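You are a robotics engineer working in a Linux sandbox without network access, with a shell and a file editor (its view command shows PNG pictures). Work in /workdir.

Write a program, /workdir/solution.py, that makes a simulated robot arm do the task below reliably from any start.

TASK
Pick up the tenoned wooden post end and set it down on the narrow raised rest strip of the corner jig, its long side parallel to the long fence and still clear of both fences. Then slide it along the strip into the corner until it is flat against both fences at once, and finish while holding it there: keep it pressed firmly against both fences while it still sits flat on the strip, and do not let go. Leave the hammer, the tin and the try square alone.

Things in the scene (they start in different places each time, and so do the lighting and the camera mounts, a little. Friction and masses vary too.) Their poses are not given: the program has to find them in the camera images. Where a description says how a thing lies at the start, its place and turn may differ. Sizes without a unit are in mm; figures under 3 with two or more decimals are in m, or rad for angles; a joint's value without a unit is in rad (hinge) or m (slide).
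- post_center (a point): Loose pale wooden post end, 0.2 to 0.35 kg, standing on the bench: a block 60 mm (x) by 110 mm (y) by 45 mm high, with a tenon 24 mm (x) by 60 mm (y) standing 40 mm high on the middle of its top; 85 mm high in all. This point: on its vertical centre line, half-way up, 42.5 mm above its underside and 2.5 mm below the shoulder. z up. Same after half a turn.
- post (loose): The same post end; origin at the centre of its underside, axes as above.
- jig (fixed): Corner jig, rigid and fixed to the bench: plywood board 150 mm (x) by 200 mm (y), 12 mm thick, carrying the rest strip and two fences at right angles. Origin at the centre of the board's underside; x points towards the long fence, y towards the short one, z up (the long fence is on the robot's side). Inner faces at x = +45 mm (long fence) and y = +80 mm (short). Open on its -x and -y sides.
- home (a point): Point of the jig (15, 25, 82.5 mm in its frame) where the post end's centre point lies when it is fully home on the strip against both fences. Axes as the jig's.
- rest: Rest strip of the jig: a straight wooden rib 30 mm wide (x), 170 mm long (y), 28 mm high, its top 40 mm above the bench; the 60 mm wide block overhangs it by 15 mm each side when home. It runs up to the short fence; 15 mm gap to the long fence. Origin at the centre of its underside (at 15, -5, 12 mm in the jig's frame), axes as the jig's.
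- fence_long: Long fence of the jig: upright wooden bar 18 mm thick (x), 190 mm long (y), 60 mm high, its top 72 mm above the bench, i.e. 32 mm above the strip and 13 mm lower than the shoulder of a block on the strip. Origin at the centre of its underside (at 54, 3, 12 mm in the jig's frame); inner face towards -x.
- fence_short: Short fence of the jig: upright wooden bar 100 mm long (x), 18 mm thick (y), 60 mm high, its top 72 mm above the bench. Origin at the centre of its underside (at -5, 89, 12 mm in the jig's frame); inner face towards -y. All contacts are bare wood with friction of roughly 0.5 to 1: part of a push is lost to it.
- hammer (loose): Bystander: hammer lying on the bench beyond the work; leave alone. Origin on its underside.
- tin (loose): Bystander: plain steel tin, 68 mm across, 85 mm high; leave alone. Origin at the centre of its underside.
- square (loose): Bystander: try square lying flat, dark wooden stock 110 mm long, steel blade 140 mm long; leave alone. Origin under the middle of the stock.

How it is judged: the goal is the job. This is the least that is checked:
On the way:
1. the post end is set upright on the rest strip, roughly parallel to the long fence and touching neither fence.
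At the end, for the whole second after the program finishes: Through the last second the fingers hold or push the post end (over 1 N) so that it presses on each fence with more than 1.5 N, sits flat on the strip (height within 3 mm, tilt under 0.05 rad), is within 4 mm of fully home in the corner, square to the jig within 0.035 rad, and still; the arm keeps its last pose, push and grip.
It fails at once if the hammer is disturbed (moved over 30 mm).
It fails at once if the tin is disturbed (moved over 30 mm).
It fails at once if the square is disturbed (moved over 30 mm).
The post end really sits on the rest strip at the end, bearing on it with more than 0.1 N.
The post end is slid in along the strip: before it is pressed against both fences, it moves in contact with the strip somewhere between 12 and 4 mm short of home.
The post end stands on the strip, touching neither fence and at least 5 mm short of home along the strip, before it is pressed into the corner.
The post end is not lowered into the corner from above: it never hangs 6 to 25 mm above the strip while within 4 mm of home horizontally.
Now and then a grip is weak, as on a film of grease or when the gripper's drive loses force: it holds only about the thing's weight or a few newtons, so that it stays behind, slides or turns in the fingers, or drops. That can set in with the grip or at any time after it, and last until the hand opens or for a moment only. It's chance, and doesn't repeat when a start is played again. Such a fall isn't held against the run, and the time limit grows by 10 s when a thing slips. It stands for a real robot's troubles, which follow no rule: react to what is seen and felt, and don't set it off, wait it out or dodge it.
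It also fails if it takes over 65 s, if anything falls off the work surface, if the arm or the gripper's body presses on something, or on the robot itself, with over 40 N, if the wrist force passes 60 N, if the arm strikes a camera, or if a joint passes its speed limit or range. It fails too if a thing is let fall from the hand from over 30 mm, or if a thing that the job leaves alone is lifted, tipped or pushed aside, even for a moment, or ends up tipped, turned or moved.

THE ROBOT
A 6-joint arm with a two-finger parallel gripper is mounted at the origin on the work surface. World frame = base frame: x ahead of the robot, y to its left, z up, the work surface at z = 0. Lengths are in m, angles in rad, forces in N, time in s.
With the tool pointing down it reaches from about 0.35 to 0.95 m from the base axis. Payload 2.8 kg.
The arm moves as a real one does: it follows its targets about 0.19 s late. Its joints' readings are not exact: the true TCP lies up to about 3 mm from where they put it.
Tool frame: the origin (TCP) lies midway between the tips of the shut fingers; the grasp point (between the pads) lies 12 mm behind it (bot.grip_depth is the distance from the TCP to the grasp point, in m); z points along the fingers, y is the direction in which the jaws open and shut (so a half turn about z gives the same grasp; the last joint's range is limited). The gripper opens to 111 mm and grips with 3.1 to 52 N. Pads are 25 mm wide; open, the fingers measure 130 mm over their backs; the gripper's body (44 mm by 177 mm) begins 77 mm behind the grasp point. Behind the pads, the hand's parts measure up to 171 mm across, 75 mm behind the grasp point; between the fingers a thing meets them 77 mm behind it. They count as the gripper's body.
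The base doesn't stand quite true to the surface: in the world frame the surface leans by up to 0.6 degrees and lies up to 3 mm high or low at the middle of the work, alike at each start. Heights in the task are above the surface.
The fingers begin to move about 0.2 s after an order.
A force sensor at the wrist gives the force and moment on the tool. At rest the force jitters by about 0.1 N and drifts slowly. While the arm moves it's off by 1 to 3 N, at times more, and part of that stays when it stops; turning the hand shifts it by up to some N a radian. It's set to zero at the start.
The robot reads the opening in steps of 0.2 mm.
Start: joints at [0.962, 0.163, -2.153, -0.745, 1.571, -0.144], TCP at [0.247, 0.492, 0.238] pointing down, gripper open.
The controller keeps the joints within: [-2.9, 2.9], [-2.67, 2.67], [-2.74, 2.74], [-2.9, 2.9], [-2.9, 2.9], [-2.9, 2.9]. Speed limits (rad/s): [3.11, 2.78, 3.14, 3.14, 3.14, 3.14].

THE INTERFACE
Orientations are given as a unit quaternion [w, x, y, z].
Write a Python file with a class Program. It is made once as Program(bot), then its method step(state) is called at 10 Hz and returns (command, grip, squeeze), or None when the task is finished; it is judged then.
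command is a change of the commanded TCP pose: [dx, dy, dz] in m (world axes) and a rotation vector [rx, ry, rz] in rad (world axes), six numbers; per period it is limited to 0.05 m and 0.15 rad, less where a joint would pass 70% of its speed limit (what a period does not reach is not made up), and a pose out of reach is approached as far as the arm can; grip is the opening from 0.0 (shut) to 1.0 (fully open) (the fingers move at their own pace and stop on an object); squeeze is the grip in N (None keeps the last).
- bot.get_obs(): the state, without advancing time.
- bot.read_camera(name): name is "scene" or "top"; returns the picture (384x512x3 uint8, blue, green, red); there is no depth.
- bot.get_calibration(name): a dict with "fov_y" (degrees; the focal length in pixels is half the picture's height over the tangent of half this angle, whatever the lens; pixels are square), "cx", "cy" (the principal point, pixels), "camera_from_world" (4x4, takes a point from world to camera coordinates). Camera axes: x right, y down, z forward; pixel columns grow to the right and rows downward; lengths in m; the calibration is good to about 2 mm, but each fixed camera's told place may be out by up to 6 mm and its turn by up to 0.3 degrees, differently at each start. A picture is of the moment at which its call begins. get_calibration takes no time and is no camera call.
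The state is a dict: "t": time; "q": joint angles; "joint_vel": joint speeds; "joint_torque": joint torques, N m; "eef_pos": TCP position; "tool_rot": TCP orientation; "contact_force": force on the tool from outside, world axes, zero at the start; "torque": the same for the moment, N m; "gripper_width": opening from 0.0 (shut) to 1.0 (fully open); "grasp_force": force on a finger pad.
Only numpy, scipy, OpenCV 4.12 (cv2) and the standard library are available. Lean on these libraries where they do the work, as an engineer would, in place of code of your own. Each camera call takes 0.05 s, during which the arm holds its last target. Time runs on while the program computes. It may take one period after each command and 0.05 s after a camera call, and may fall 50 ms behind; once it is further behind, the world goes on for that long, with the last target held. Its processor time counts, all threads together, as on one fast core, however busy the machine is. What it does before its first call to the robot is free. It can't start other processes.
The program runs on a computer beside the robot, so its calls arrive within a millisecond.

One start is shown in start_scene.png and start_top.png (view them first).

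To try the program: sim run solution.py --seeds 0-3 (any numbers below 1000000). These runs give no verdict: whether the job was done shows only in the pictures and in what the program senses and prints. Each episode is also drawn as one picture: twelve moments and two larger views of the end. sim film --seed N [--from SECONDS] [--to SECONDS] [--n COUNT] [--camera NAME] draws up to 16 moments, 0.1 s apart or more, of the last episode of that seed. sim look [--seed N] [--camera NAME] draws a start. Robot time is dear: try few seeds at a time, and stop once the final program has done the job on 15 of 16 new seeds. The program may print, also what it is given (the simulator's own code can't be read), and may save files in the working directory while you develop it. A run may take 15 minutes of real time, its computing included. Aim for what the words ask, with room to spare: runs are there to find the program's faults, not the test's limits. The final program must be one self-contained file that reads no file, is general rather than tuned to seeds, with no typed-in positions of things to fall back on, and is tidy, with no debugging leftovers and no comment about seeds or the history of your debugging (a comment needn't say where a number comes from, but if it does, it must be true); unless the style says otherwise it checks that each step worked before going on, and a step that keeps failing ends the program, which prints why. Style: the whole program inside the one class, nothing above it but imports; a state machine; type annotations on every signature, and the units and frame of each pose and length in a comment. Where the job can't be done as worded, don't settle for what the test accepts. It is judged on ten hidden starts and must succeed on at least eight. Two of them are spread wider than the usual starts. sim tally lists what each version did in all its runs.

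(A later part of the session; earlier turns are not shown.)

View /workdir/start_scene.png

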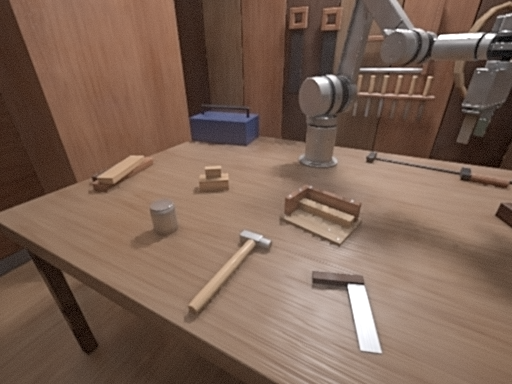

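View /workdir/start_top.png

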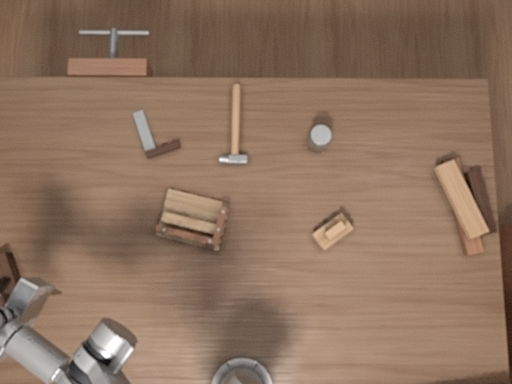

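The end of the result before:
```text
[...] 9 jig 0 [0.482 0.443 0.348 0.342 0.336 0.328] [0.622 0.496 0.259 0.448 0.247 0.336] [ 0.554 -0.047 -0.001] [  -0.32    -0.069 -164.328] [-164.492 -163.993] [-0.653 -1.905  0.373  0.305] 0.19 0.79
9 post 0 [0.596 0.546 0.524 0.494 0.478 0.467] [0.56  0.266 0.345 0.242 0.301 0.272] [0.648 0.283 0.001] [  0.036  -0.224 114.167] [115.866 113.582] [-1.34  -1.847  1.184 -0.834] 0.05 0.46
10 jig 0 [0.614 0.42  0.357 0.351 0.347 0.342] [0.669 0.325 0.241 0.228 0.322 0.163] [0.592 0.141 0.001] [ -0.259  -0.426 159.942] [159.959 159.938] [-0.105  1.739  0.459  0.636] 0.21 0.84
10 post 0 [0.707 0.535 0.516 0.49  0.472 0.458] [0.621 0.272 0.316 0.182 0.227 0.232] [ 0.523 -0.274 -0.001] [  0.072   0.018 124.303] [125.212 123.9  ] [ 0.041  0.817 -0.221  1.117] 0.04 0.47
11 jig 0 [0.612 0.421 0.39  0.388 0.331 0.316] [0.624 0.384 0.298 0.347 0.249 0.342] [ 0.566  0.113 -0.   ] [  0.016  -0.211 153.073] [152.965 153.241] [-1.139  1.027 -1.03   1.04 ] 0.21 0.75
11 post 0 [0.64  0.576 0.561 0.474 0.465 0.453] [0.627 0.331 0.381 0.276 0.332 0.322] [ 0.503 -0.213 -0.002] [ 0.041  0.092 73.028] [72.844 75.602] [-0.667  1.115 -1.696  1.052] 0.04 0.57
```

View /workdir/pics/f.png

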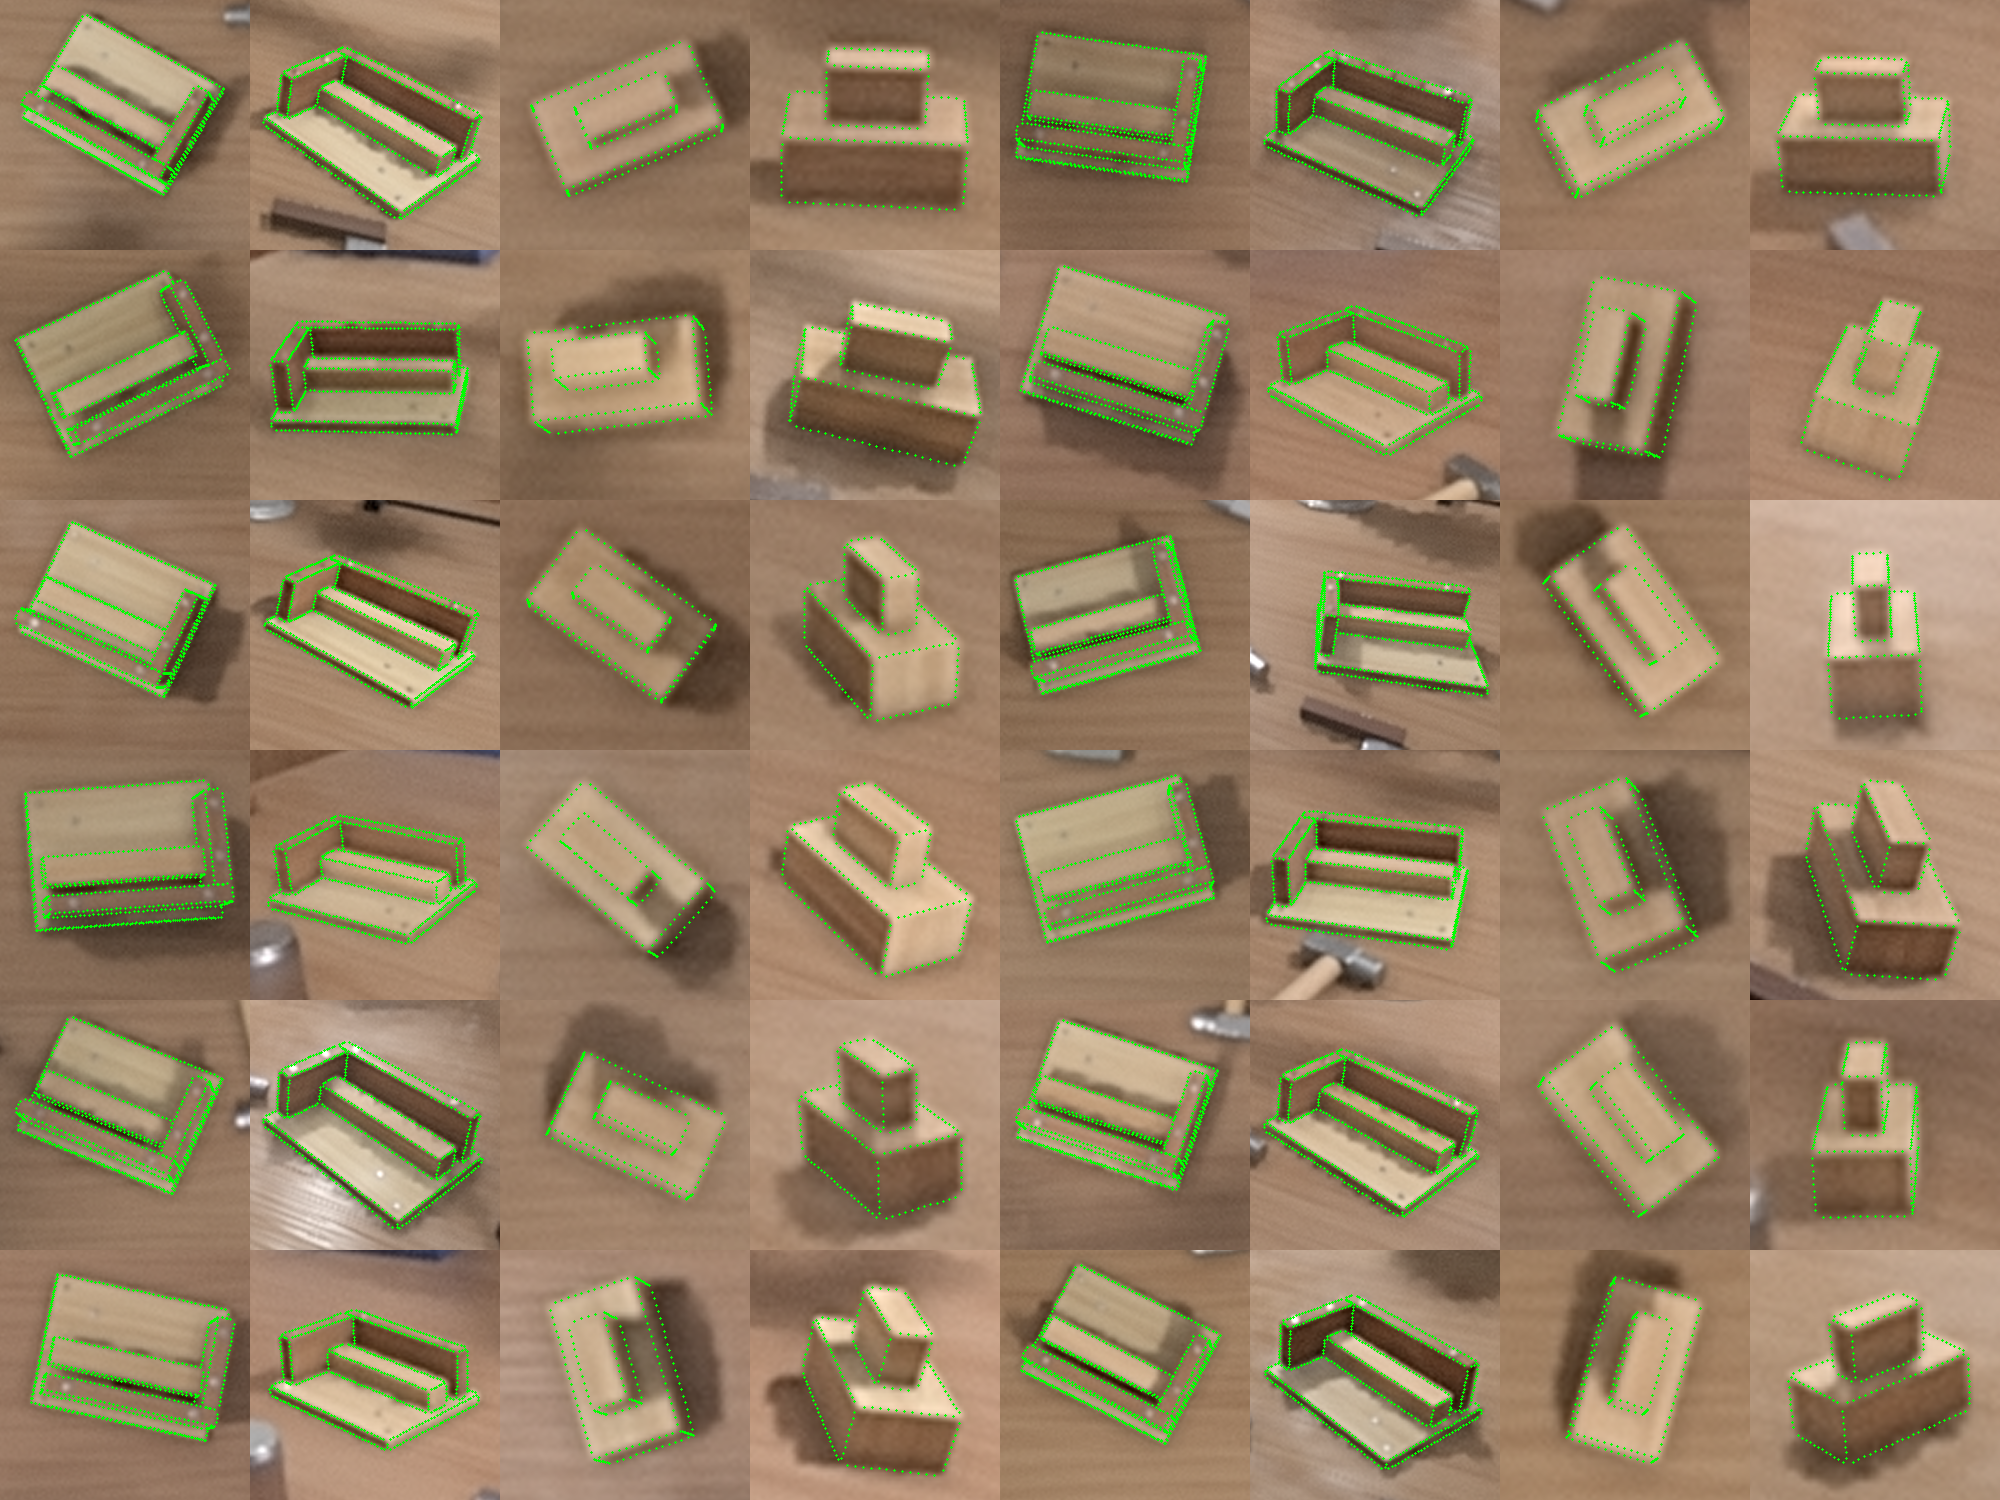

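```bash
cd /workdir; sed '/^if __name__/,$d' vis.py > probe.py; cat >> probe.py <<'E'
import pickle
class Program(V):
    def __init__(s,bot):
        s.bot=bot;s.st=bot.get_obs();s.p=s.st['eef_pos'].copy();s.R=Rotation.from_quat(s.st['tool_rot'],scalar_first=True)
        s.grip=1.;s.sq=50.;s.g=s.run();s.log=[];s.ph='';s.ims={}
    def step(s,st):
        s.st=st
        try: d=next(s.g)
        except StopIteration:
            pickle.dump((s.log,s.ims,s.jig,s.post),open('data/probe.pkl','wb'));return None
        s.p=s.p+d[:3];s.R=Rotation.from_rotvec(d[3:])*s.R
        s.log.append((s.ph,st,s.p.copy()))
        return d,s.grip,s.sq
    def snap(s,k):
        D={}
        for n in('scene','top'): D[n]=[s.bot.read_camera(n) for _ in range(2)];D[n+'_cal']=s.bot.get_calibration(n)
        D['obs']=s.st;s.ims[k]=D;return D
    def wait(s,n):
        for _ in range(n): yield np.zeros(6)
    def move(s,p,R,v=.25):
        d=np.r_[p-s.p,(R*s.R.inv()).as_rotvec()]
        n=int(max(5,15*np.linalg.norm(d[:3])/v,15*np.linalg.norm(d[3:])/1.))
        u=np.linspace(0,1,n+1)
        for k in np.diff(u*u*(3-2*u)): yield d*k
    def push(s,ax,v,F,nmax):
        f0=s.st['contact_force']
        for i in range(nmax):
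            if -(s.st['contact_force']-f0)@ax>F: break
            yield np.r_[ax*v*.1,0,0,0]
        yield from s.wait(12)
    def tool(s,T):
        c=[Rotation.from_matrix(T[:3,:3]@np.array([[0,k,0],[k,0,0],[0,0,-1]])) for k in(1,-1)]
        return max(c,key=lambda R:R.as_matrix()[:2,0]@T[:2,3])
    def run(s):
        s.load(s.snap('start'))
        s.jig=J=s.fit(s.JIG,s.search(s.JIG,np.eye(4),2*np.pi)[0][0],[.02,.02,.002,.003,.003,.2])[0]
        s.post=P=s.fit(s.POST,s.search(s.POST,np.eye(4),np.pi)[0][0],[.02,.02,.002,.003,.003,.2])[0]
        A=lambda T,*p:s.apply(T,np.array(p))
        s.grip=.55;R=s.tool(P);s.ph='go'
        yield from s.move(A(P,0,0,.14),R);yield from s.move(A(P,0,0,.054),R,.15);yield from s.wait(8);s.snap('open')
        s.ph='close';s.grip=0;yield from s.wait(15);s.snap('grip')
        s.ph='lift';yield from s.move(A(P,0,0,.16),R,.15);yield from s.wait(8);s.snap('lift')
        R=s.tool(J);s.ph='carry'
        yield from s.move(A(J,.005,0,.16),R);yield from s.wait(8);s.snap('hover')
        s.ph='lower';yield from s.move(A(J,.005,0,.104),R,.04);yield from s.wait(8);s.snap('low')
        s.ph='down';yield from s.push(-J[:3,2],.004,4,60);s.snap('down')
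        s.ph='x';yield from s.push(J[:3,0],.004,14,60);s.snap('x')
        s.ph='back';yield from s.push(-J[:3,0],.004,40,7)
        s.ph='y';yield from s.push(J[:3,1],.006,14,70);s.snap('y')
        s.ph='x2';yield from s.push(J[:3,0],.004,12,12);s.snap('end')
E
sim run probe.py --seeds 0; cat > pl.py <<'E'
import pickle,numpy as np
from scipy.spatial.transform import Rotation as R
np.set_printoptions(precision=2,suppress=True,linewidth=200,floatmode='fixed',sign=' ')
log,ims,J,P=pickle.load(open('data/probe.pkl','rb'))
Q=J[:3,:3]
for i,(ph,st,p) in enumerate(log):
    if i%(4 if ph in('go','carry') else 2)==0 or ph in('down','close'):print('%.1f'%st['t'],ph,(p-J[:3,3])@Q*1e3,(st['eef_pos']-J[:3,3])@Q*1e3,st['contact_force']@Q,st['torque']@Q,'%.1f %.1f'%(st['gripper_width']*111,st['grasp_force']))
E
python3 pl.py > /tmp/o; head -c 29000 /tmp/o
```

```text
seed 0: ran (40.75 s, 0.65 s of it while the program computed)
  peaks (forces smoothed over 0.04 s; joint_speed as a share of its limit): {'wrist_N': 45.82, 'joint_speed': 0.26}
seed 0 drawn, picture: /workdir/pics/film_15_0.png
1 run
0.0 go [423.49 -86.12 230.15] [424.60 -86.88 230.36] [ 0.00  0.00  0.00] [-0.00  0.00  0.00] 111.0 0.0
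1.2 go [398.88 -69.31 225.50] [419.79 -84.59 229.44] [ 0.18 -0.40 -0.03] [-0.03 -0.03  0.00] 91.7 0.0
1.6 go [348.05 -34.60 215.90] [384.59 -60.33 223.62] [ 1.28 -1.05  0.71] [-0.02 -0.01 -0.01] 61.2 0.0
2.0 go [ 279.08   12.51  202.86] [327.53 -21.53 212.93] [ 0.10 -1.01  0.24] [-0.00 -0.00 -0.01] 61.0 0.0
2.4 go [ 200.03   66.50  187.93] [ 255.00   27.77  199.48] [ 0.03  1.26 -0.97] [-0.01  0.00 -0.02] 61.0 0.0
2.8 go [ 118.97  121.88  172.61] [ 174.10   81.55  188.91] [-0.77 -0.82 -1.64] [ 0.01 -0.00 -0.02] 61.0 0.0
3.2 go [  43.95  173.11  158.43] [  96.49  137.88  171.55] [-0.89  1.42  0.96] [ 0.02  0.02  0.00] 61.0 0.0
3.6 go [-16.95 214.71 146.92] [  27.48  187.74  156.49] [ 0.41  0.13 -0.08] [ 0.01  0.02 -0.00] 61.0 0.0
4.0 go [-55.68 241.17 139.60] [-27.09 225.20 146.18] [ 0.54 -0.43  0.72] [ 0.02  0.00 -0.00] 61.0 0.0
4.4 go [-65.34 247.77 134.08] [-60.33 244.44 139.11] [ 0.42  0.47 -0.38] [ 0.03  0.03 -0.02] 61.0 0.0
4.8 go [-65.57 248.10  78.99] [-70.57 245.58 124.95] [-0.54  1.09  0.20] [ 0.03  0.03  0.00] 61.0 0.0
5.2 go [-65.69 248.26  51.78] [-69.62 246.41  66.07] [-0.79  2.56 -0.75] [ 0.03  0.02 -0.02] 61.0 0.0
5.6 go [-65.69 248.26  51.78] [-66.99 247.53  53.78] [-0.03  0.65  0.00] [ 0.03  0.00  0.01] 61.0 0.0
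6.0 close [-65.69 248.26  51.78] [-66.08 247.84  52.87] [-0.65  0.02 -0.06] [ 0.02  0.03 -0.02] 61.0 0.0
6.3 close [-65.69 248.26  51.78] [-65.76 247.94  52.33] [-0.48  0.69 -0.21] [ 0.02  0.00 -0.02] 61.0 0.0
6.4 close [-65.69 248.26  51.78] [-65.77 247.93  52.33] [-0.55  0.58 -0.11] [ 0.02  0.02 -0.00] 61.0 0.0
6.5 close [-65.69 248.26  51.78] [-65.76 247.93  52.31] [-0.53  0.35 -0.30] [ 0.03  0.02 -0.01] 53.5 0.0
6.6 close [-65.69 248.26  51.78] [-65.73 247.92  52.28] [-0.41  0.29 -0.28] [ 0.00  0.01 -0.00] 41.8 0.0
6.7 close [-65.69 248.26  51.78] [-65.71 247.94  52.30] [-0.39  0.43 -0.10] [ 0.03  0.02  0.00] 29.4 0.0
6.8 close [-65.69 248.26  51.78] [-65.69 247.93  52.29] [-0.17  0.51 -0.05] [-0.04 -0.00 -0.01] 23.9 50.0
6.9 close [-65.69 248.26  51.78] [-65.68 247.98  52.26] [-0.38  0.67  0.11] [-0.01  0.02 -0.01] 23.9 50.0
7.0 close [-65.69 248.26  51.78] [-65.72 247.94  52.32] [-0.40  0.33 -0.12] [ 0.00  0.02 -0.01] 23.9 50.0
7.1 close [-65.69 248.26  51.78] [-65.73 247.97  52.31] [-0.03  0.50 -0.34] [ 0.00  0.03 -0.01] 23.9 50.0
7.2 close [-65.69 248.26  51.78] [-65.72 247.94  52.31] [-0.35  0.48 -0.09] [-0.01  0.04  0.01] 23.9 50.0
7.3 close [-65.69 248.26  51.78] [-65.72 247.96  52.28] [ 0.02  0.35 -0.36] [-0.03  0.03  0.02] 23.9 50.0
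7.4 close [-65.69 248.26  51.78] [-65.70 247.94  52.32] [-0.22  0.56 -0.15] [-0.02  0.03  0.01] 23.9 50.0
7.5 close [-65.69 248.26  51.78] [-65.69 247.93  52.29] [-0.20  0.50 -0.21] [-0.00  0.03  0.00] 23.9 50.0
7.6 close [-65.69 248.26  51.78] [-65.72 248.00  52.28] [-0.23  0.52 -0.23] [-0.01  0.02 -0.01] 23.9 50.0
8.0 lift [-65.64 248.19  62.81] [-65.75 247.96  52.30] [-0.29  0.61 -0.28] [-0.01  0.03 -0.01] 23.9 50.0
8.2 lift [-65.53 248.04  89.09] [-64.44 248.30  54.33] [ 0.13  0.04 -2.88] [ 0.02 -0.00 -0.01] 23.9 50.0
8.4 lift [-65.39 247.85 120.47] [-64.49 248.10  77.18] [-0.73  0.92 -1.10] [ 0.00  0.01 -0.00] 23.9 50.0
8.6 lift [-65.28 247.70 146.76] [-60.85 248.94 104.80] [-0.27  0.86 -3.61] [ 0.03 -0.01 -0.00] 23.9 50.0
8.8 lift [-65.23 247.63 157.78] [-61.47 248.57 133.94] [-1.56 -0.06 -2.05] [ 0.02  0.01 -0.02] 23.9 50.0
9.0 lift [-65.23 247.63 157.78] [-62.22 248.17 152.31] [-0.45  1.62 -0.80] [ 0.03 -0.00 -0.03] 23.9 50.0
9.2 lift [-65.23 247.63 157.78] [-63.79 247.73 156.15] [-0.45  1.06 -2.27] [ 0.03  0.02 -0.02] 23.9 50.0
9.4 lift [-65.23 247.63 157.78] [-64.45 247.55 156.64] [-0.04  0.72 -2.11] [ 0.02  0.02 -0.01] 23.9 50.0
9.6 lift [-65.23 247.63 157.78] [-65.10 247.34 158.11] [-0.75  0.67 -2.07] [ 0.03 -0.01  0.02] 23.9 50.0
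10.2 carry [-62.39 237.60 157.87] [-65.50 247.07 158.52] [-0.14  0.07 -1.94] [ 0.01  0.02 -0.01] 23.9 50.0
10.6 carry [-54.85 211.03 158.11] [-61.80 231.63 160.71] [-0.60  0.54 -1.60] [ 0.04  0.01 -0.01] 23.9 50.0
11.0 carry [-44.13 173.21 158.45] [-53.89 201.06 163.34] [-0.50  0.98 -2.65] [ 0.03  0.01 -0.01] 23.9 50.0
11.4 carry [-31.71 129.44 158.84] [-42.64 160.95 163.70] [-0.52  0.95 -2.47] [ 0.04 -0.01 -0.03] 23.9 50.0
11.8 carry [-19.11  85.01 159.24] [-30.14 116.45 164.23] [-0.01  1.38 -1.83] [ 0.02  0.00  0.00] 23.9 50.0
12.2 carry [ -7.82  45.21 159.59] [-17.83  72.89 164.73] [-0.64  0.99 -1.95] [-0.00  0.02 -0.01] 23.9 50.0
12.6 carry [   0.65   15.33  159.86] [ -7.28  35.60 165.14] [ 0.80 -0.66 -2.20] [ 0.03 -0.01 -0.00] 23.9 50.0
13.0 carry [   4.81    0.67  159.99] [   0.10    9.81  165.35] [-0.37  0.95 -2.03] [ 0.01 -0.03  0.00] 23.9 50.0
13.4 carry [  5.00  -0.00 160.00] [   4.51    0.21  161.28] [-0.11 -0.03 -2.10] [-0.00 -0.01 -0.00] 23.9 50.0
13.8 carry [  5.00  -0.00 160.00] [  4.88  -0.38 160.73] [ 0.42  0.35 -2.06] [ 0.01 -0.00  0.00] 23.9 50.0
14.0 lower [  5.00  -0.00 159.63] [  4.95  -0.39 160.61] [ 0.31  0.16 -1.81] [ 0.01 -0.02 -0.02] 23.9 50.0
14.4 lower [  5.00  -0.00 156.90] [  4.96  -0.38 160.39] [ 0.30  0.10 -1.97] [ 0.00  0.00  0.02] 23.9 50.0
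14.6 lower [  5.00  -0.00 151.99] [  5.34  -0.05 158.06] [ 0.15 -0.22 -2.23] [-0.00  0.01  0.01] 23.9 50.0
14.8 lower [  5.00  -0.00 145.48] [  3.84  -1.39 155.56] [ 0.12  0.09 -1.79] [ 0.00  0.01 -0.01] 23.9 50.0
15.0 lower [   5.00    0.00  137.96] [  3.83  -1.38 149.67] [ 0.53  0.23 -2.11] [ 0.02 -0.03 -0.01] 23.9 50.0
15.2 lower [   5.00    0.00  130.00] [  4.66  -0.73 141.58] [-0.23 -0.64 -1.59] [ 0.01  0.00 -0.00] 23.9 50.0
15.4 lower [   5.00    0.00  122.19] [  4.84  -0.53 133.62] [-0.49  0.59 -1.79] [ 0.02 -0.01 -0.01] 23.9 50.0
15.6 lower [   5.00    0.00  115.10] [  4.91  -0.45 125.70] [-0.47  0.40 -1.89] [ 0.01  0.03 -0.01] 23.9 50.0
15.8 lower [   5.00    0.00  109.32] [  4.96  -0.42 118.29] [-0.39 -0.71 -2.37] [ 0.01 -0.01  0.02] 23.9 50.0
16.0 lower [   5.00    0.00  105.43] [  4.96  -0.40 112.05] [ 0.57  0.00 -1.79] [ 0.01 -0.03 -0.01] 23.9 50.0
16.2 lower [   5.00    0.00  104.00] [  5.00  -0.39 107.42] [-0.36 -0.25 -2.39] [ 0.02  0.01 -0.00] 23.9 50.0
16.4 lower [   5.00    0.00  104.00] [  4.96  -0.40 105.09] [ 0.44  0.46 -1.82] [ 0.02 -0.02 -0.01] 23.9 50.0
16.6 lower [   5.00    0.00  104.00] [  4.92  -0.44 104.76] [ 0.21  0.16 -2.15] [ 0.01 -0.01  0.01] 23.9 50.0
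16.8 lower [   5.00    0.00  104.00] [  4.92  -0.48 104.80] [ 0.22  0.14 -2.32] [ 0.01 -0.00 -0.00] 23.9 50.0
17.0 lower [   5.00    0.00  104.00] [  4.90  -0.48 104.82] [ 0.20  0.06 -1.94] [ 0.00 -0.03  0.02] 23.9 50.0
17.1 down [   5.00    0.00  103.60] [  4.87  -0.47 104.86] [ 0.21 -0.01 -1.89] [ 0.01 -0.00 -0.00] 23.9 50.0
17.4 down [   5.00    0.00  103.20] [  4.91  -0.43 104.74] [-0.11 -0.07 -1.82] [ 0.00 -0.01  0.02] 23.9 50.0
17.5 down [   5.00    0.00  102.80] [  5.09  -0.29 104.00] [ 0.04  0.11 -2.42] [ 0.02  0.01 -0.00] 23.9 50.0
17.6 down [   5.00    0.00  102.40] [  4.96  -0.42 103.74] [ 0.32 -0.07 -2.55] [ 0.01  0.01 -0.01] 23.9 50.0
17.7 down [   5.00    0.00  102.00] [  4.84  -0.47 103.55] [ 0.41  0.25 -2.62] [ 0.02  0.00  0.00] 23.9 50.0
17.8 down [   5.00    0.00  101.60] [  4.82  -0.56 103.33] [ 0.40  0.29 -2.40] [ 0.02 -0.01  0.01] 23.9 50.0
17.9 down [   5.00    0.00  101.20] [  4.71  -0.61 103.10] [ 0.55 -0.31 -2.34] [ 0.01 -0.00  0.01] 23.9 50.0
18.0 down [   5.00    0.00  100.80] [  5.09  -0.24 102.34] [ 0.61 -0.09 -2.25] [ 0.01 -0.01 -0.00] 23.9 50.0
18.1 down [   5.00    0.00  100.40] [  5.22  -0.20 101.83] [ 0.29  0.18 -1.77] [ 0.01  0.00 -0.01] 23.9 50.0
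18.2 down [   5.00    0.00  100.00] [  5.11  -0.26 101.56] [ 0.13  0.30 -2.08] [ 0.02 -0.02 -0.01] 23.9 50.0
18.3 down [  5.00   0.00  99.60] [  5.08  -0.28 101.17] [-0.12 -0.11 -2.06] [ 0.01  0.01 -0.00] 23.9 50.0
18.4 down [  5.00   0.00  99.20] [  5.02  -0.30 100.79] [-0.05  0.13 -1.82] [ 0.03  0.01 -0.00] 23.9 50.0
18.5 down [  5.00   0.00  98.80] [  4.96  -0.37 100.48] [-0.02  0.07 -1.92] [ 0.00 -0.01 -0.01] 23.9 50.0
18.6 down [  5.00   0.00  98.40] [  4.92  -0.40 100.10] [ 0.27  0.04 -1.58] [ 0.03  0.01 -0.00] 23.9 50.0
18.7 down [  5.00   0.00  98.00] [ 4.86 -0.44 99.76] [ 0.23  0.07 -2.07] [ 0.01 -0.03  0.02] 23.9 50.0
18.8 down [  5.00   0.00  97.60] [ 4.82 -0.48 99.41] [-0.03  0.00 -1.91] [ 0.02 -0.00 -0.01] 23.9 50.0
18.9 down [  5.00   0.00  97.20] [ 4.80 -0.51 99.01] [-0.10 -0.15 -1.93] [-0.00  0.01  0.01] 23.9 50.0
19.0 down [  5.00   0.00  96.80] [ 4.74 -0.55 98.65] [-0.14  0.36 -2.21] [ 0.03 -0.00  0.02] 23.9 50.0
19.1 down [  5.00   0.00  96.40] [ 4.69 -0.58 98.33] [-0.36  0.28 -2.03] [-0.03  0.04  0.00] 23.9 50.0
19.2 down [  5.00   0.00  96.00] [ 5.13 -0.14 97.47] [ 0.54 -0.01 -2.09] [ 0.00 -0.00 -0.01] 23.9 50.0
19.3 down [  5.00   0.00  95.60] [ 5.11 -0.18 97.10] [ 0.27  0.16 -2.27] [ 0.01 -0.00 -0.01] 23.9 50.0
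19.4 down [  5.00   0.00  95.20] [ 5.07 -0.23 96.75] [ 0.31 -0.14 -2.27] [ 0.01  0.01  0.01] 23.9 50.0
19.5 down [  5.00   0.00  94.80] [ 5.01 -0.23 96.35] [-0.17  0.01 -2.15] [-0.01 -0.01  0.00] 23.9 50.0
19.6 down [  5.00   0.00  94.40] [ 5.00 -0.30 96.00] [ 0.17 -0.38 -2.21] [ 0.01  0.01 -0.00] 23.9 50.0
19.7 down [  5.00   0.00  94.00] [ 4.94 -0.37 95.70] [ 0.01 -0.20 -2.09] [-0.00  0.01 -0.01] 23.9 50.0
19.8 down [  5.00   0.00  93.60] [ 4.90 -0.39 95.33] [ 0.38 -0.26 -1.93] [-0.02 -0.01 -0.00] 23.9 50.0
19.9 down [  5.00   0.00  93.20] [ 4.86 -0.40 94.93] [ 0.31 -0.03 -1.90] [-0.00  0.00  0.00] 23.9 50.0
20.0 down [  5.00   0.00  92.80] [ 4.80 -0.44 94.56] [-0.09 -0.32 -1.85] [-0.02 -0.01 -0.01] 23.9 50.0
20.1 down [  5.00   0.00  92.40] [ 4.78 -0.49 94.19] [ 0.01 -0.28 -1.99] [ 0.01 -0.00 -0.01] 23.9 50.0
20.2 down [  5.00   0.00  92.00] [ 4.72 -0.52 93.85] [ 0.05 -0.30 -1.69] [-0.01 -0.03  0.01] 23.9 50.0
20.3 down [  5.00   0.00  91.60] [ 4.65 -0.53 93.50] [ 0.12 -0.13 -1.93] [ 0.01  0.01  0.01] 23.9 50.0
20.4 down [  5.00   0.00  91.20] [ 4.83 -0.39 92.94] [ 0.08 -0.24 -1.74] [-0.01  0.00  0.00] 23.9 50.0
20.5 down [  5.00   0.00  90.80] [ 4.92 -0.30 92.53] [ 0.44  0.39  0.37] [-0.02 -0.09  0.02] 23.9 50.0
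20.6 down [  5.00   0.00  90.80] [ 4.74 -0.46 92.48] [ 0.02  0.75  3.52] [ 0.03 -0.15  0.03] 23.9 50.0
20.7 down [  5.00   0.00  90.80] [ 4.58 -0.62 92.40] [ 0.84  1.08  7.53] [ 0.09 -0.32  0.03] 23.9 50.0
20.8 down [  5.00   0.00  90.80] [ 4.50 -0.76 92.39] [ 1.34  1.42  8.54] [ 0.11 -0.42  0.02] 23.9 50.0
20.9 down [  5.00   0.00  90.80] [ 4.42 -0.76 92.44] [ 1.44  1.47  8.62] [ 0.14 -0.41  0.03] 23.9 50.0
21.0 down [  5.00   0.00  90.80] [ 4.43 -0.77 92.43] [ 1.71  1.45  8.79] [ 0.18 -0.45  0.03] 23.9 50.0
21.1 down [  5.00   0.00  90.80] [ 4.45 -0.79 92.39] [ 1.41  1.25  8.59] [ 0.14 -0.42  0.02] 23.9 50.0
21.2 down [  5.00   0.00  90.80] [ 4.46 -0.75 92.36] [ 1.50  1.46  8.87] [ 0.18 -0.46  0.02] 23.9 50.0
21.3 down [  5.00   0.00  90.80] [ 4.42 -0.73 92.41] [ 1.48  1.29  8.65] [ 0.16 -0.45  0.02] 23.9 50.0
21.4 down [  5.00   0.00  90.80] [ 4.44 -0.75 92.38] [ 1.68  1.51  8.92] [ 0.17 -0.45  0.02] 23.9 50.0
21.5 down [  5.00   0.00  90.80] [ 4.45 -0.75 92.38] [ 1.79  1.42  8.85] [ 0.17 -0.46  0.03] 23.9 50.0
21.6 down [  5.00   0.00  90.80] [ 4.45 -0.76 92.38] [ 1.54  1.59  8.71] [ 0.18 -0.44  0.01] 23.9 50.0
21.7 down [  5.00   0.00  90.80] [ 4.46 -0.78 92.39] [ 1.73  1.38  8.98] [ 0.18 -0.45  0.02] 23.9 50.0
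21.8 x [  5.40   0.00  90.80] [ 4.42 -0.74 92.38] [ 1.68  1.31  8.77] [ 0.18 -0.46  0.03] 23.9 50.0
22.2 x [  6.20   0.00  90.80] [ 4.81 -1.10 92.39] [-1.33  0.91  6.62] [ 0.10  0.35 -0.03] 23.9 50.0
22.4 x [  7.00   0.00  90.80] [ 5.24 -1.44 92.43] [-1.68  0.06  6.64] [-0.11  0.48 -0.02] 23.9 50.0
22.6 x [  7.80   0.00  90.80] [ 5.73 -1.61 92.44] [-2.01  0.73  8.93] [ 0.06  0.56 -0.04] 23.9 50.0
22.8 x [  8.60   0.00  90.80] [ 6.22 -1.76 92.39] [-2.71  1.00 11.01] [ 0.16  0.65 -0.04] 23.9 50.0
23.0 x [  9.40   0.00  90.80] [ 6.66 -1.90 92.39] [-2.96  1.13 13.89] [ 0.23  0.72  0.01] 23.9 50.0
23.2 x [ 10.20   0.00  90.80] [ 7.18 -2.09 92.37] [-3.59  1.83 16.98] [ 0.32  0.74  0.01] 23.9 50.0
23.4 x [ 11.00   0.00  90.80] [ 7.61 -2.28 92.44] [-4.18  1.81 19.52] [ 0.41  0.80 -0.00] 23.9 50.0
23.6 x [ 11.80   0.00  90.80] [ 8.08 -2.40 92.38] [-5.32  1.98 22.83] [ 0.51  0.89  0.02] 23.9 50.0
23.8 x [ 12.60   0.00  90.80] [ 8.53 -2.60 92.42] [-5.41  2.50 25.63] [ 0.60  0.95  0.01] 23.9 50.0
24.0 x [ 13.40   0.00  90.80] [ 9.02 -2.78 92.39] [-5.89  2.92 28.25] [ 0.68  1.04  0.02] 23.9 50.0
24.2 x [ 14.20   0.00  90.80] [ 9.45 -2.94 92.44] [-6.51  3.22 30.97] [ 0.77  1.12  0.01] 23.9 50.0
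24.4 x [ 15.00   0.00  90.80] [10.21 -3.09 92.41] [-6.35  0.19 28.05] [ 0.20  1.16 -0.00] 23.9 50.0
24.6 x [ 15.80   0.00  90.80] [11.26 -3.11 92.40] [-6.74 -0.06 29.78] [ 0.15  1.23  0.00] 23.9 50.0
24.8 x [ 16.60   0.00  90.80] [12.07 -3.15 92.41] [-6.07  0.59 28.34] [ 0.23  1.20 -0.01] 23.9 50.0
25.0 x [ 17.40   0.00  90.80] [12.85 -3.16 92.41] [-6.16  0.54 28.06] [ 0.19  1.24 -0.01] 23.9 50.0
25.2 x [ 18.20   0.00  90.80] [13.68 -3.15 92.38] [-6.38  0.11 27.89] [ 0.20  1.27 -0.02] 23.9 50.0
25.4 x [ 19.00   0.00  90.80] [14.46 -3.15 92.40] [-6.26  0.11 27.93] [ 0.19  1.28 -0.01] 23.9 50.0
25.6 x [ 19.80   0.00  90.80] [15.27 -3.19 92.42] [-6.64 -0.01 28.18] [ 0.17  1.31 -0.00] 23.9 50.0
25.8 x [ 20.60   0.00  90.80] [16.08 -3.20 92.43] [-6.29  0.06 28.11] [ 0.18  1.30 -0.01] 23.9 50.0
26.0 x [ 21.40   0.00  90.80] [16.83 -3.18 92.42] [-8.64 -0.37 25.85] [ 0.07  1.85 -0.09] 23.9 50.0
26.2 x [ 21.80   0.00  90.80] [17.06 -3.08 92.46] [-12.77  -2.00  22.08] [-0.24  2.85 -0.43] 23.9 50.0
26.4 x [ 21.80   0.00  90.80] [17.23 -2.97 92.48] [-16.19  -3.74  19.30] [-0.55  3.58 -0.64] 23.9 50.1
26.6 x [ 21.80   0.00  90.80] [17.27 -2.97 92.47] [-16.38  -3.50  18.97] [-0.59  3.64 -0.65] 23.9 50.1
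26.8 x [ 21.80   0.00  90.80] [17.25 -2.98 92.50] [-16.34  -3.80  18.64] [-0.59  3.67 -0.65] 23.9 50.1
27.0 x [ 21.80   0.00  90.80] [17.24 -2.98 92.49] [-16.24  -3.80  18.72] [-0.57  3.67 -0.64] 23.9 50.1
27.2 x [ 21.80   0.00  90.80] [17.23 -2.98 92.50] [-16.40  -3.64  18.92] [-0.58  3.66 -0.65] 23.9 50.1
27.4 back [ 21.40   0.00  90.80] [17.24 -2.97 92.50] [-16.35  -3.84  18.65] [-0.60  3.64 -0.64] 23.9 50.1
27.8 back [ 20.60   0.00  90.80] [17.27 -2.96 92.46] [-16.53  -3.88  18.73] [-0.57  3.66 -0.65] 23.9 50.1
28.0 back [ 19.80   0.00  90.80] [17.23 -2.98 92.49] [-16.48  -3.78  18.74] [-0.60  3.68 -0.64] 23.9 50.1
28.2 back [ 19.00   0.00  90.80] [17.24 -2.95 92.47] [-16.30  -3.61  19.05] [-0.57  3.66 -0.66] 23.9 50.1
28.4 back [ 19.00   0.00  90.80] [17.24 -2.98 92.48] [-16.33  -3.76  18.77] [-0.59  3.68 -0.65] 23.9 50.1
28.6 back [ 19.00   0.00  90.80] [17.28 -2.97 92.45] [-16.44  -3.75  18.85] [-0.57  3.67 -0.66] 23.9 50.1
28.8 back [ 19.00   0.00  90.80] [17.27 -2.94 92.46] [-16.50  -3.90  18.87] [-0.59  3.66 -0.65] 23.9 50.1
29.0 back [ 19.00   0.00  90.80] [17.24 -2.96 92.47] [-16.60  -3.73  18.97] [-0.57  3.65 -0.67] 23.9 50.1
29.2 back [ 19.00   0.00  90.80] [17.24 -2.98 92.49] [-16.42  -3.61  18.90] [-0.60  3.67 -0.65] 23.9 50.1
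29.4 back [ 19.00   0.00  90.80] [17.26 -2.99 92.50] [-16.38  -3.86  18.55] [-0.58  3.66 -0.66] 23.9 50.1
29.6 y [ 19.00   1.20  90.80] [17.22 -2.97 92.51] [-16.36  -3.76  18.91] [-0.57  3.66 -0.64] 23.9 50.1
29.8 y [ 19.00   2.40  90.80] [17.24 -2.96 92.47] [-16.33  -3.78  18.62] [-0.58  3.67 -0.65] 23.9 50.1
30.0 y [ 19.00   3.60  90.80] [17.21 -2.96 92.50] [-16.79  -4.44  18.31] [-0.67  3.72 -0.84] 23.9 50.1
30.2 y [ 19.00   4.80  90.80] [17.31 -2.90 92.54] [-19.69  -8.01  16.82] [-1.41  4.41 -1.06] 23.9 50.2
30.4 y [ 19.00   6.00  90.80] [17.62 -1.93 92.59] [-25.40  -8.29   9.92] [-1.56  5.69 -1.00] 23.9 50.3
30.6 y [ 19.00   7.20  90.80] [17.65 -0.98 92.65] [-25.15  -8.46  10.94] [-1.63  5.58 -0.75] 23.9 50.2
30.8 y [ 19.00   8.40  90.80] [ 17.66   0.28  92.65] [-24.24  -8.58  11.28] [-1.64  5.53 -0.76] 23.9 50.2
31.0 y [ 19.00   9.60  90.80] [ 17.67   1.47  92.64] [-24.29  -8.27  11.54] [-1.64  5.49 -0.75] 23.9 50.2
31.2 y [ 19.00  10.80  90.80] [ 17.65   2.69  92.64] [-24.32  -8.31  11.17] [-1.64  5.48 -0.75] 23.9 50.2
31.4 y [ 19.00  12.00  90.80] [ 17.65   3.85  92.68] [-23.96  -8.18  11.25] [-1.62  5.44 -0.77] 23.9 50.2
31.6 y [ 19.00  13.20  90.80] [ 17.67   5.04  92.67] [-23.83  -8.27  11.25] [-1.61  5.41 -0.77] 23.9 50.2
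31.8 y [ 19.00  14.40  90.80] [ 17.67   6.29  92.63] [-23.78  -8.49  11.20] [-1.60  5.40 -0.77] 23.9 50.2
32.0 y [ 19.00  15.60  90.80] [ 17.67   7.49  92.62] [-24.01  -8.30  11.36] [-1.61  5.38 -0.77] 23.9 50.2
32.2 y [ 19.00  16.80  90.80] [ 17.66   8.68  92.66] [-23.56  -8.25  11.57] [-1.62  5.35 -0.75] 23.9 50.2
32.4 y [ 19.00  18.00  90.80] [ 17.67   9.87  92.63] [-23.36  -8.49  11.79] [-1.62  5.30 -0.79] 23.9 50.2
32.6 y [ 19.00  19.20  90.80] [ 17.68  11.10  92.62] [-23.32  -7.73  11.66] [-1.60  5.28 -0.77] 23.9 50.2
32.8 y [ 19.00  20.40  90.80] [ 17.70  12.28  92.61] [-23.01  -7.77  12.31] [-1.61  5.25 -0.77] 23.9 50.2
33.0 y [ 19.00  21.60  90.80] [ 17.67  13.45  92.67] [-22.97  -7.85  11.77] [-1.60  5.19 -0.80] 23.9 50.2
33.2 y [ 19.00  22.80  90.80] [ 17.70  14.66  92.64] [-23.25  -8.52  12.20] [-1.61  5.18 -0.77] 23.9 50.2
33.4 y [ 19.00  24.00  90.80] [ 17.70  15.85  92.62] [-22.42  -8.52  12.21] [-1.60  5.16 -0.79] 23.9 50.2
33.6 y [ 19.00  25.20  90.80] [ 17.72  17.04  92.62] [-22.78  -8.42  12.01] [-1.60  5.12 -0.79] 23.9 50.2
33.8 y [ 19.00  26.40  90.80] [ 17.73  18.27  92.61] [-22.88  -8.10  12.28] [-1.60  5.09 -0.78] 23.9 50.2
34.0 y [ 19.00  27.60  90.80] [ 17.69  19.47  92.63] [-22.77  -7.89  12.17] [-1.58  5.06 -0.80] 23.9 50.2
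34.2 y [ 19.00  28.80  90.80] [ 17.69  20.68  92.63] [-22.32  -7.91  11.97] [-1.58  5.02 -0.80] 23.9 50.2
34.4 y [ 19.00  30.00  90.80] [ 17.71  21.85  92.62] [-22.16  -7.79  12.14] [-1.58  5.01 -0.79] 23.9 50.2
34.6 y [ 19.00  31.20  90.80] [ 17.73  23.05  92.64] [-22.07  -7.78  12.39] [-1.60  4.98 -0.81] 23.9 50.2
34.8 y [ 19.00  32.40  90.80] [ 17.74  24.28  92.60] [-21.93  -8.55  12.59] [-1.59  4.93 -0.80] 23.9 50.2
35.0 y [ 19.00  33.60  90.80] [ 17.69  25.50  92.61] [-21.98  -8.11  12.05] [-1.58  4.92 -0.78] 23.9 50.2
35.2 y [ 19.00  34.80  90.80] [ 17.74  26.63  92.64] [-21.85  -8.13  12.45] [-1.59  4.88 -0.79] 23.9 50.2
35.4 y [ 19.00  35.40  90.80] [ 17.82  27.07  92.73] [-24.78 -18.61   4.16] [-3.69  5.68 -0.86] 23.9 50.3
35.6 y [ 19.00  35.40  90.80] [ 17.83  27.27  92.93] [-26.20 -22.06   1.47] [-4.56  6.05 -0.85] 23.9 50.4
35.8 y [ 19.00  35.40  90.80] [ 17.87  27.27  92.99] [-26.37 -23.31   0.95] [-4.75  6.15 -0.86] 23.9 50.4
36.0 y [ 19.00  35.40  90.80] [ 17.87  27.26  93.00] [-26.22 -22.67   1.38] [-4.67  6.11 -0.85] 23.9 50.4
36.2 y [ 19.00  35.40  90.80] [ 17.85  27.29  92.99] [-26.27 -22.87   1.47] [-4.69  6.12 -0.86] 23.9 50.4
36.4 y [ 19.00  35.40  90.80] [ 17.86  27.28  92.98] [-26.58 -22.73   1.33] [-4.67  6.11 -0.85] 23.9 50.4
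36.6 x2 [ 19.40  35.40  90.80] [ 17.87  27.28  92.97] [-26.40 -22.80   1.52] [-4.69  6.12 -0.86] 23.9 50.4
37.0 x2 [ 20.20  35.40  90.80] [ 17.83  27.30  92.98] [-26.34 -22.84   1.30] [-4.69  6.13 -0.85] 23.9 50.4
37.2 x2 [ 21.00  35.40  90.80] [ 17.97  27.47  93.23] [-30.40 -23.13  -0.26] [-4.94  6.94 -0.42] 23.9 50.2
37.4 x2 [ 21.80  35.40  90.80] [ 18.13  27.65  93.50] [-32.77 -23.58  -2.31] [-5.22  7.54 -0.20] 23.9 50.3
37.6 x2 [ 22.60  35.40  90.80] [ 18.29  27.79  93.77] [-31.81 -23.04   1.73] [-5.06  7.16 -0.16] 23.9 50.2
37.8 x2 [ 23.40  35.40  90.80] [ 18.52  27.87  94.05] [-32.65 -24.47   1.09] [-5.39  7.50 -0.10] 23.9 50.3
38.0 x2 [ 23.80  35.40  90.80] [ 18.65  28.01  94.33] [-33.70 -25.61   0.75] [-5.61  7.70 -0.06] 23.9 50.4
38.2 x2 [ 23.80  35.40  90.80] [ 18.78  28.13  94.54] [-36.35 -27.51  -2.75] [-6.12  8.37  0.01] 24.1 50.6
38.4 x2 [ 23.80  35.40  90.80] [ 18.80  28.13  94.55] [-36.52 -27.79  -2.93] [-6.16  8.41  0.01] 24.1 50.6
38.6 x2 [ 23.80  35.40  90.80] [ 18.78  28.15  94.56] [-36.68 -27.74  -2.60] [-6.17  8.39  0.01] 24.1 50.6
38.8 x2 [ 23.80  35.40  90.80] [ 18.77  28.12  94.58] [-36.42 -27.60  -2.64] [-6.16  8.40  0.02] 24.1 50.6
39.0 x2 [ 23.80  35.40  90.80] [ 18.79  28.14  94.54] [-36.21 -27.85  -2.73] [-6.15  8.39  0.01] 24.1 50.6
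```

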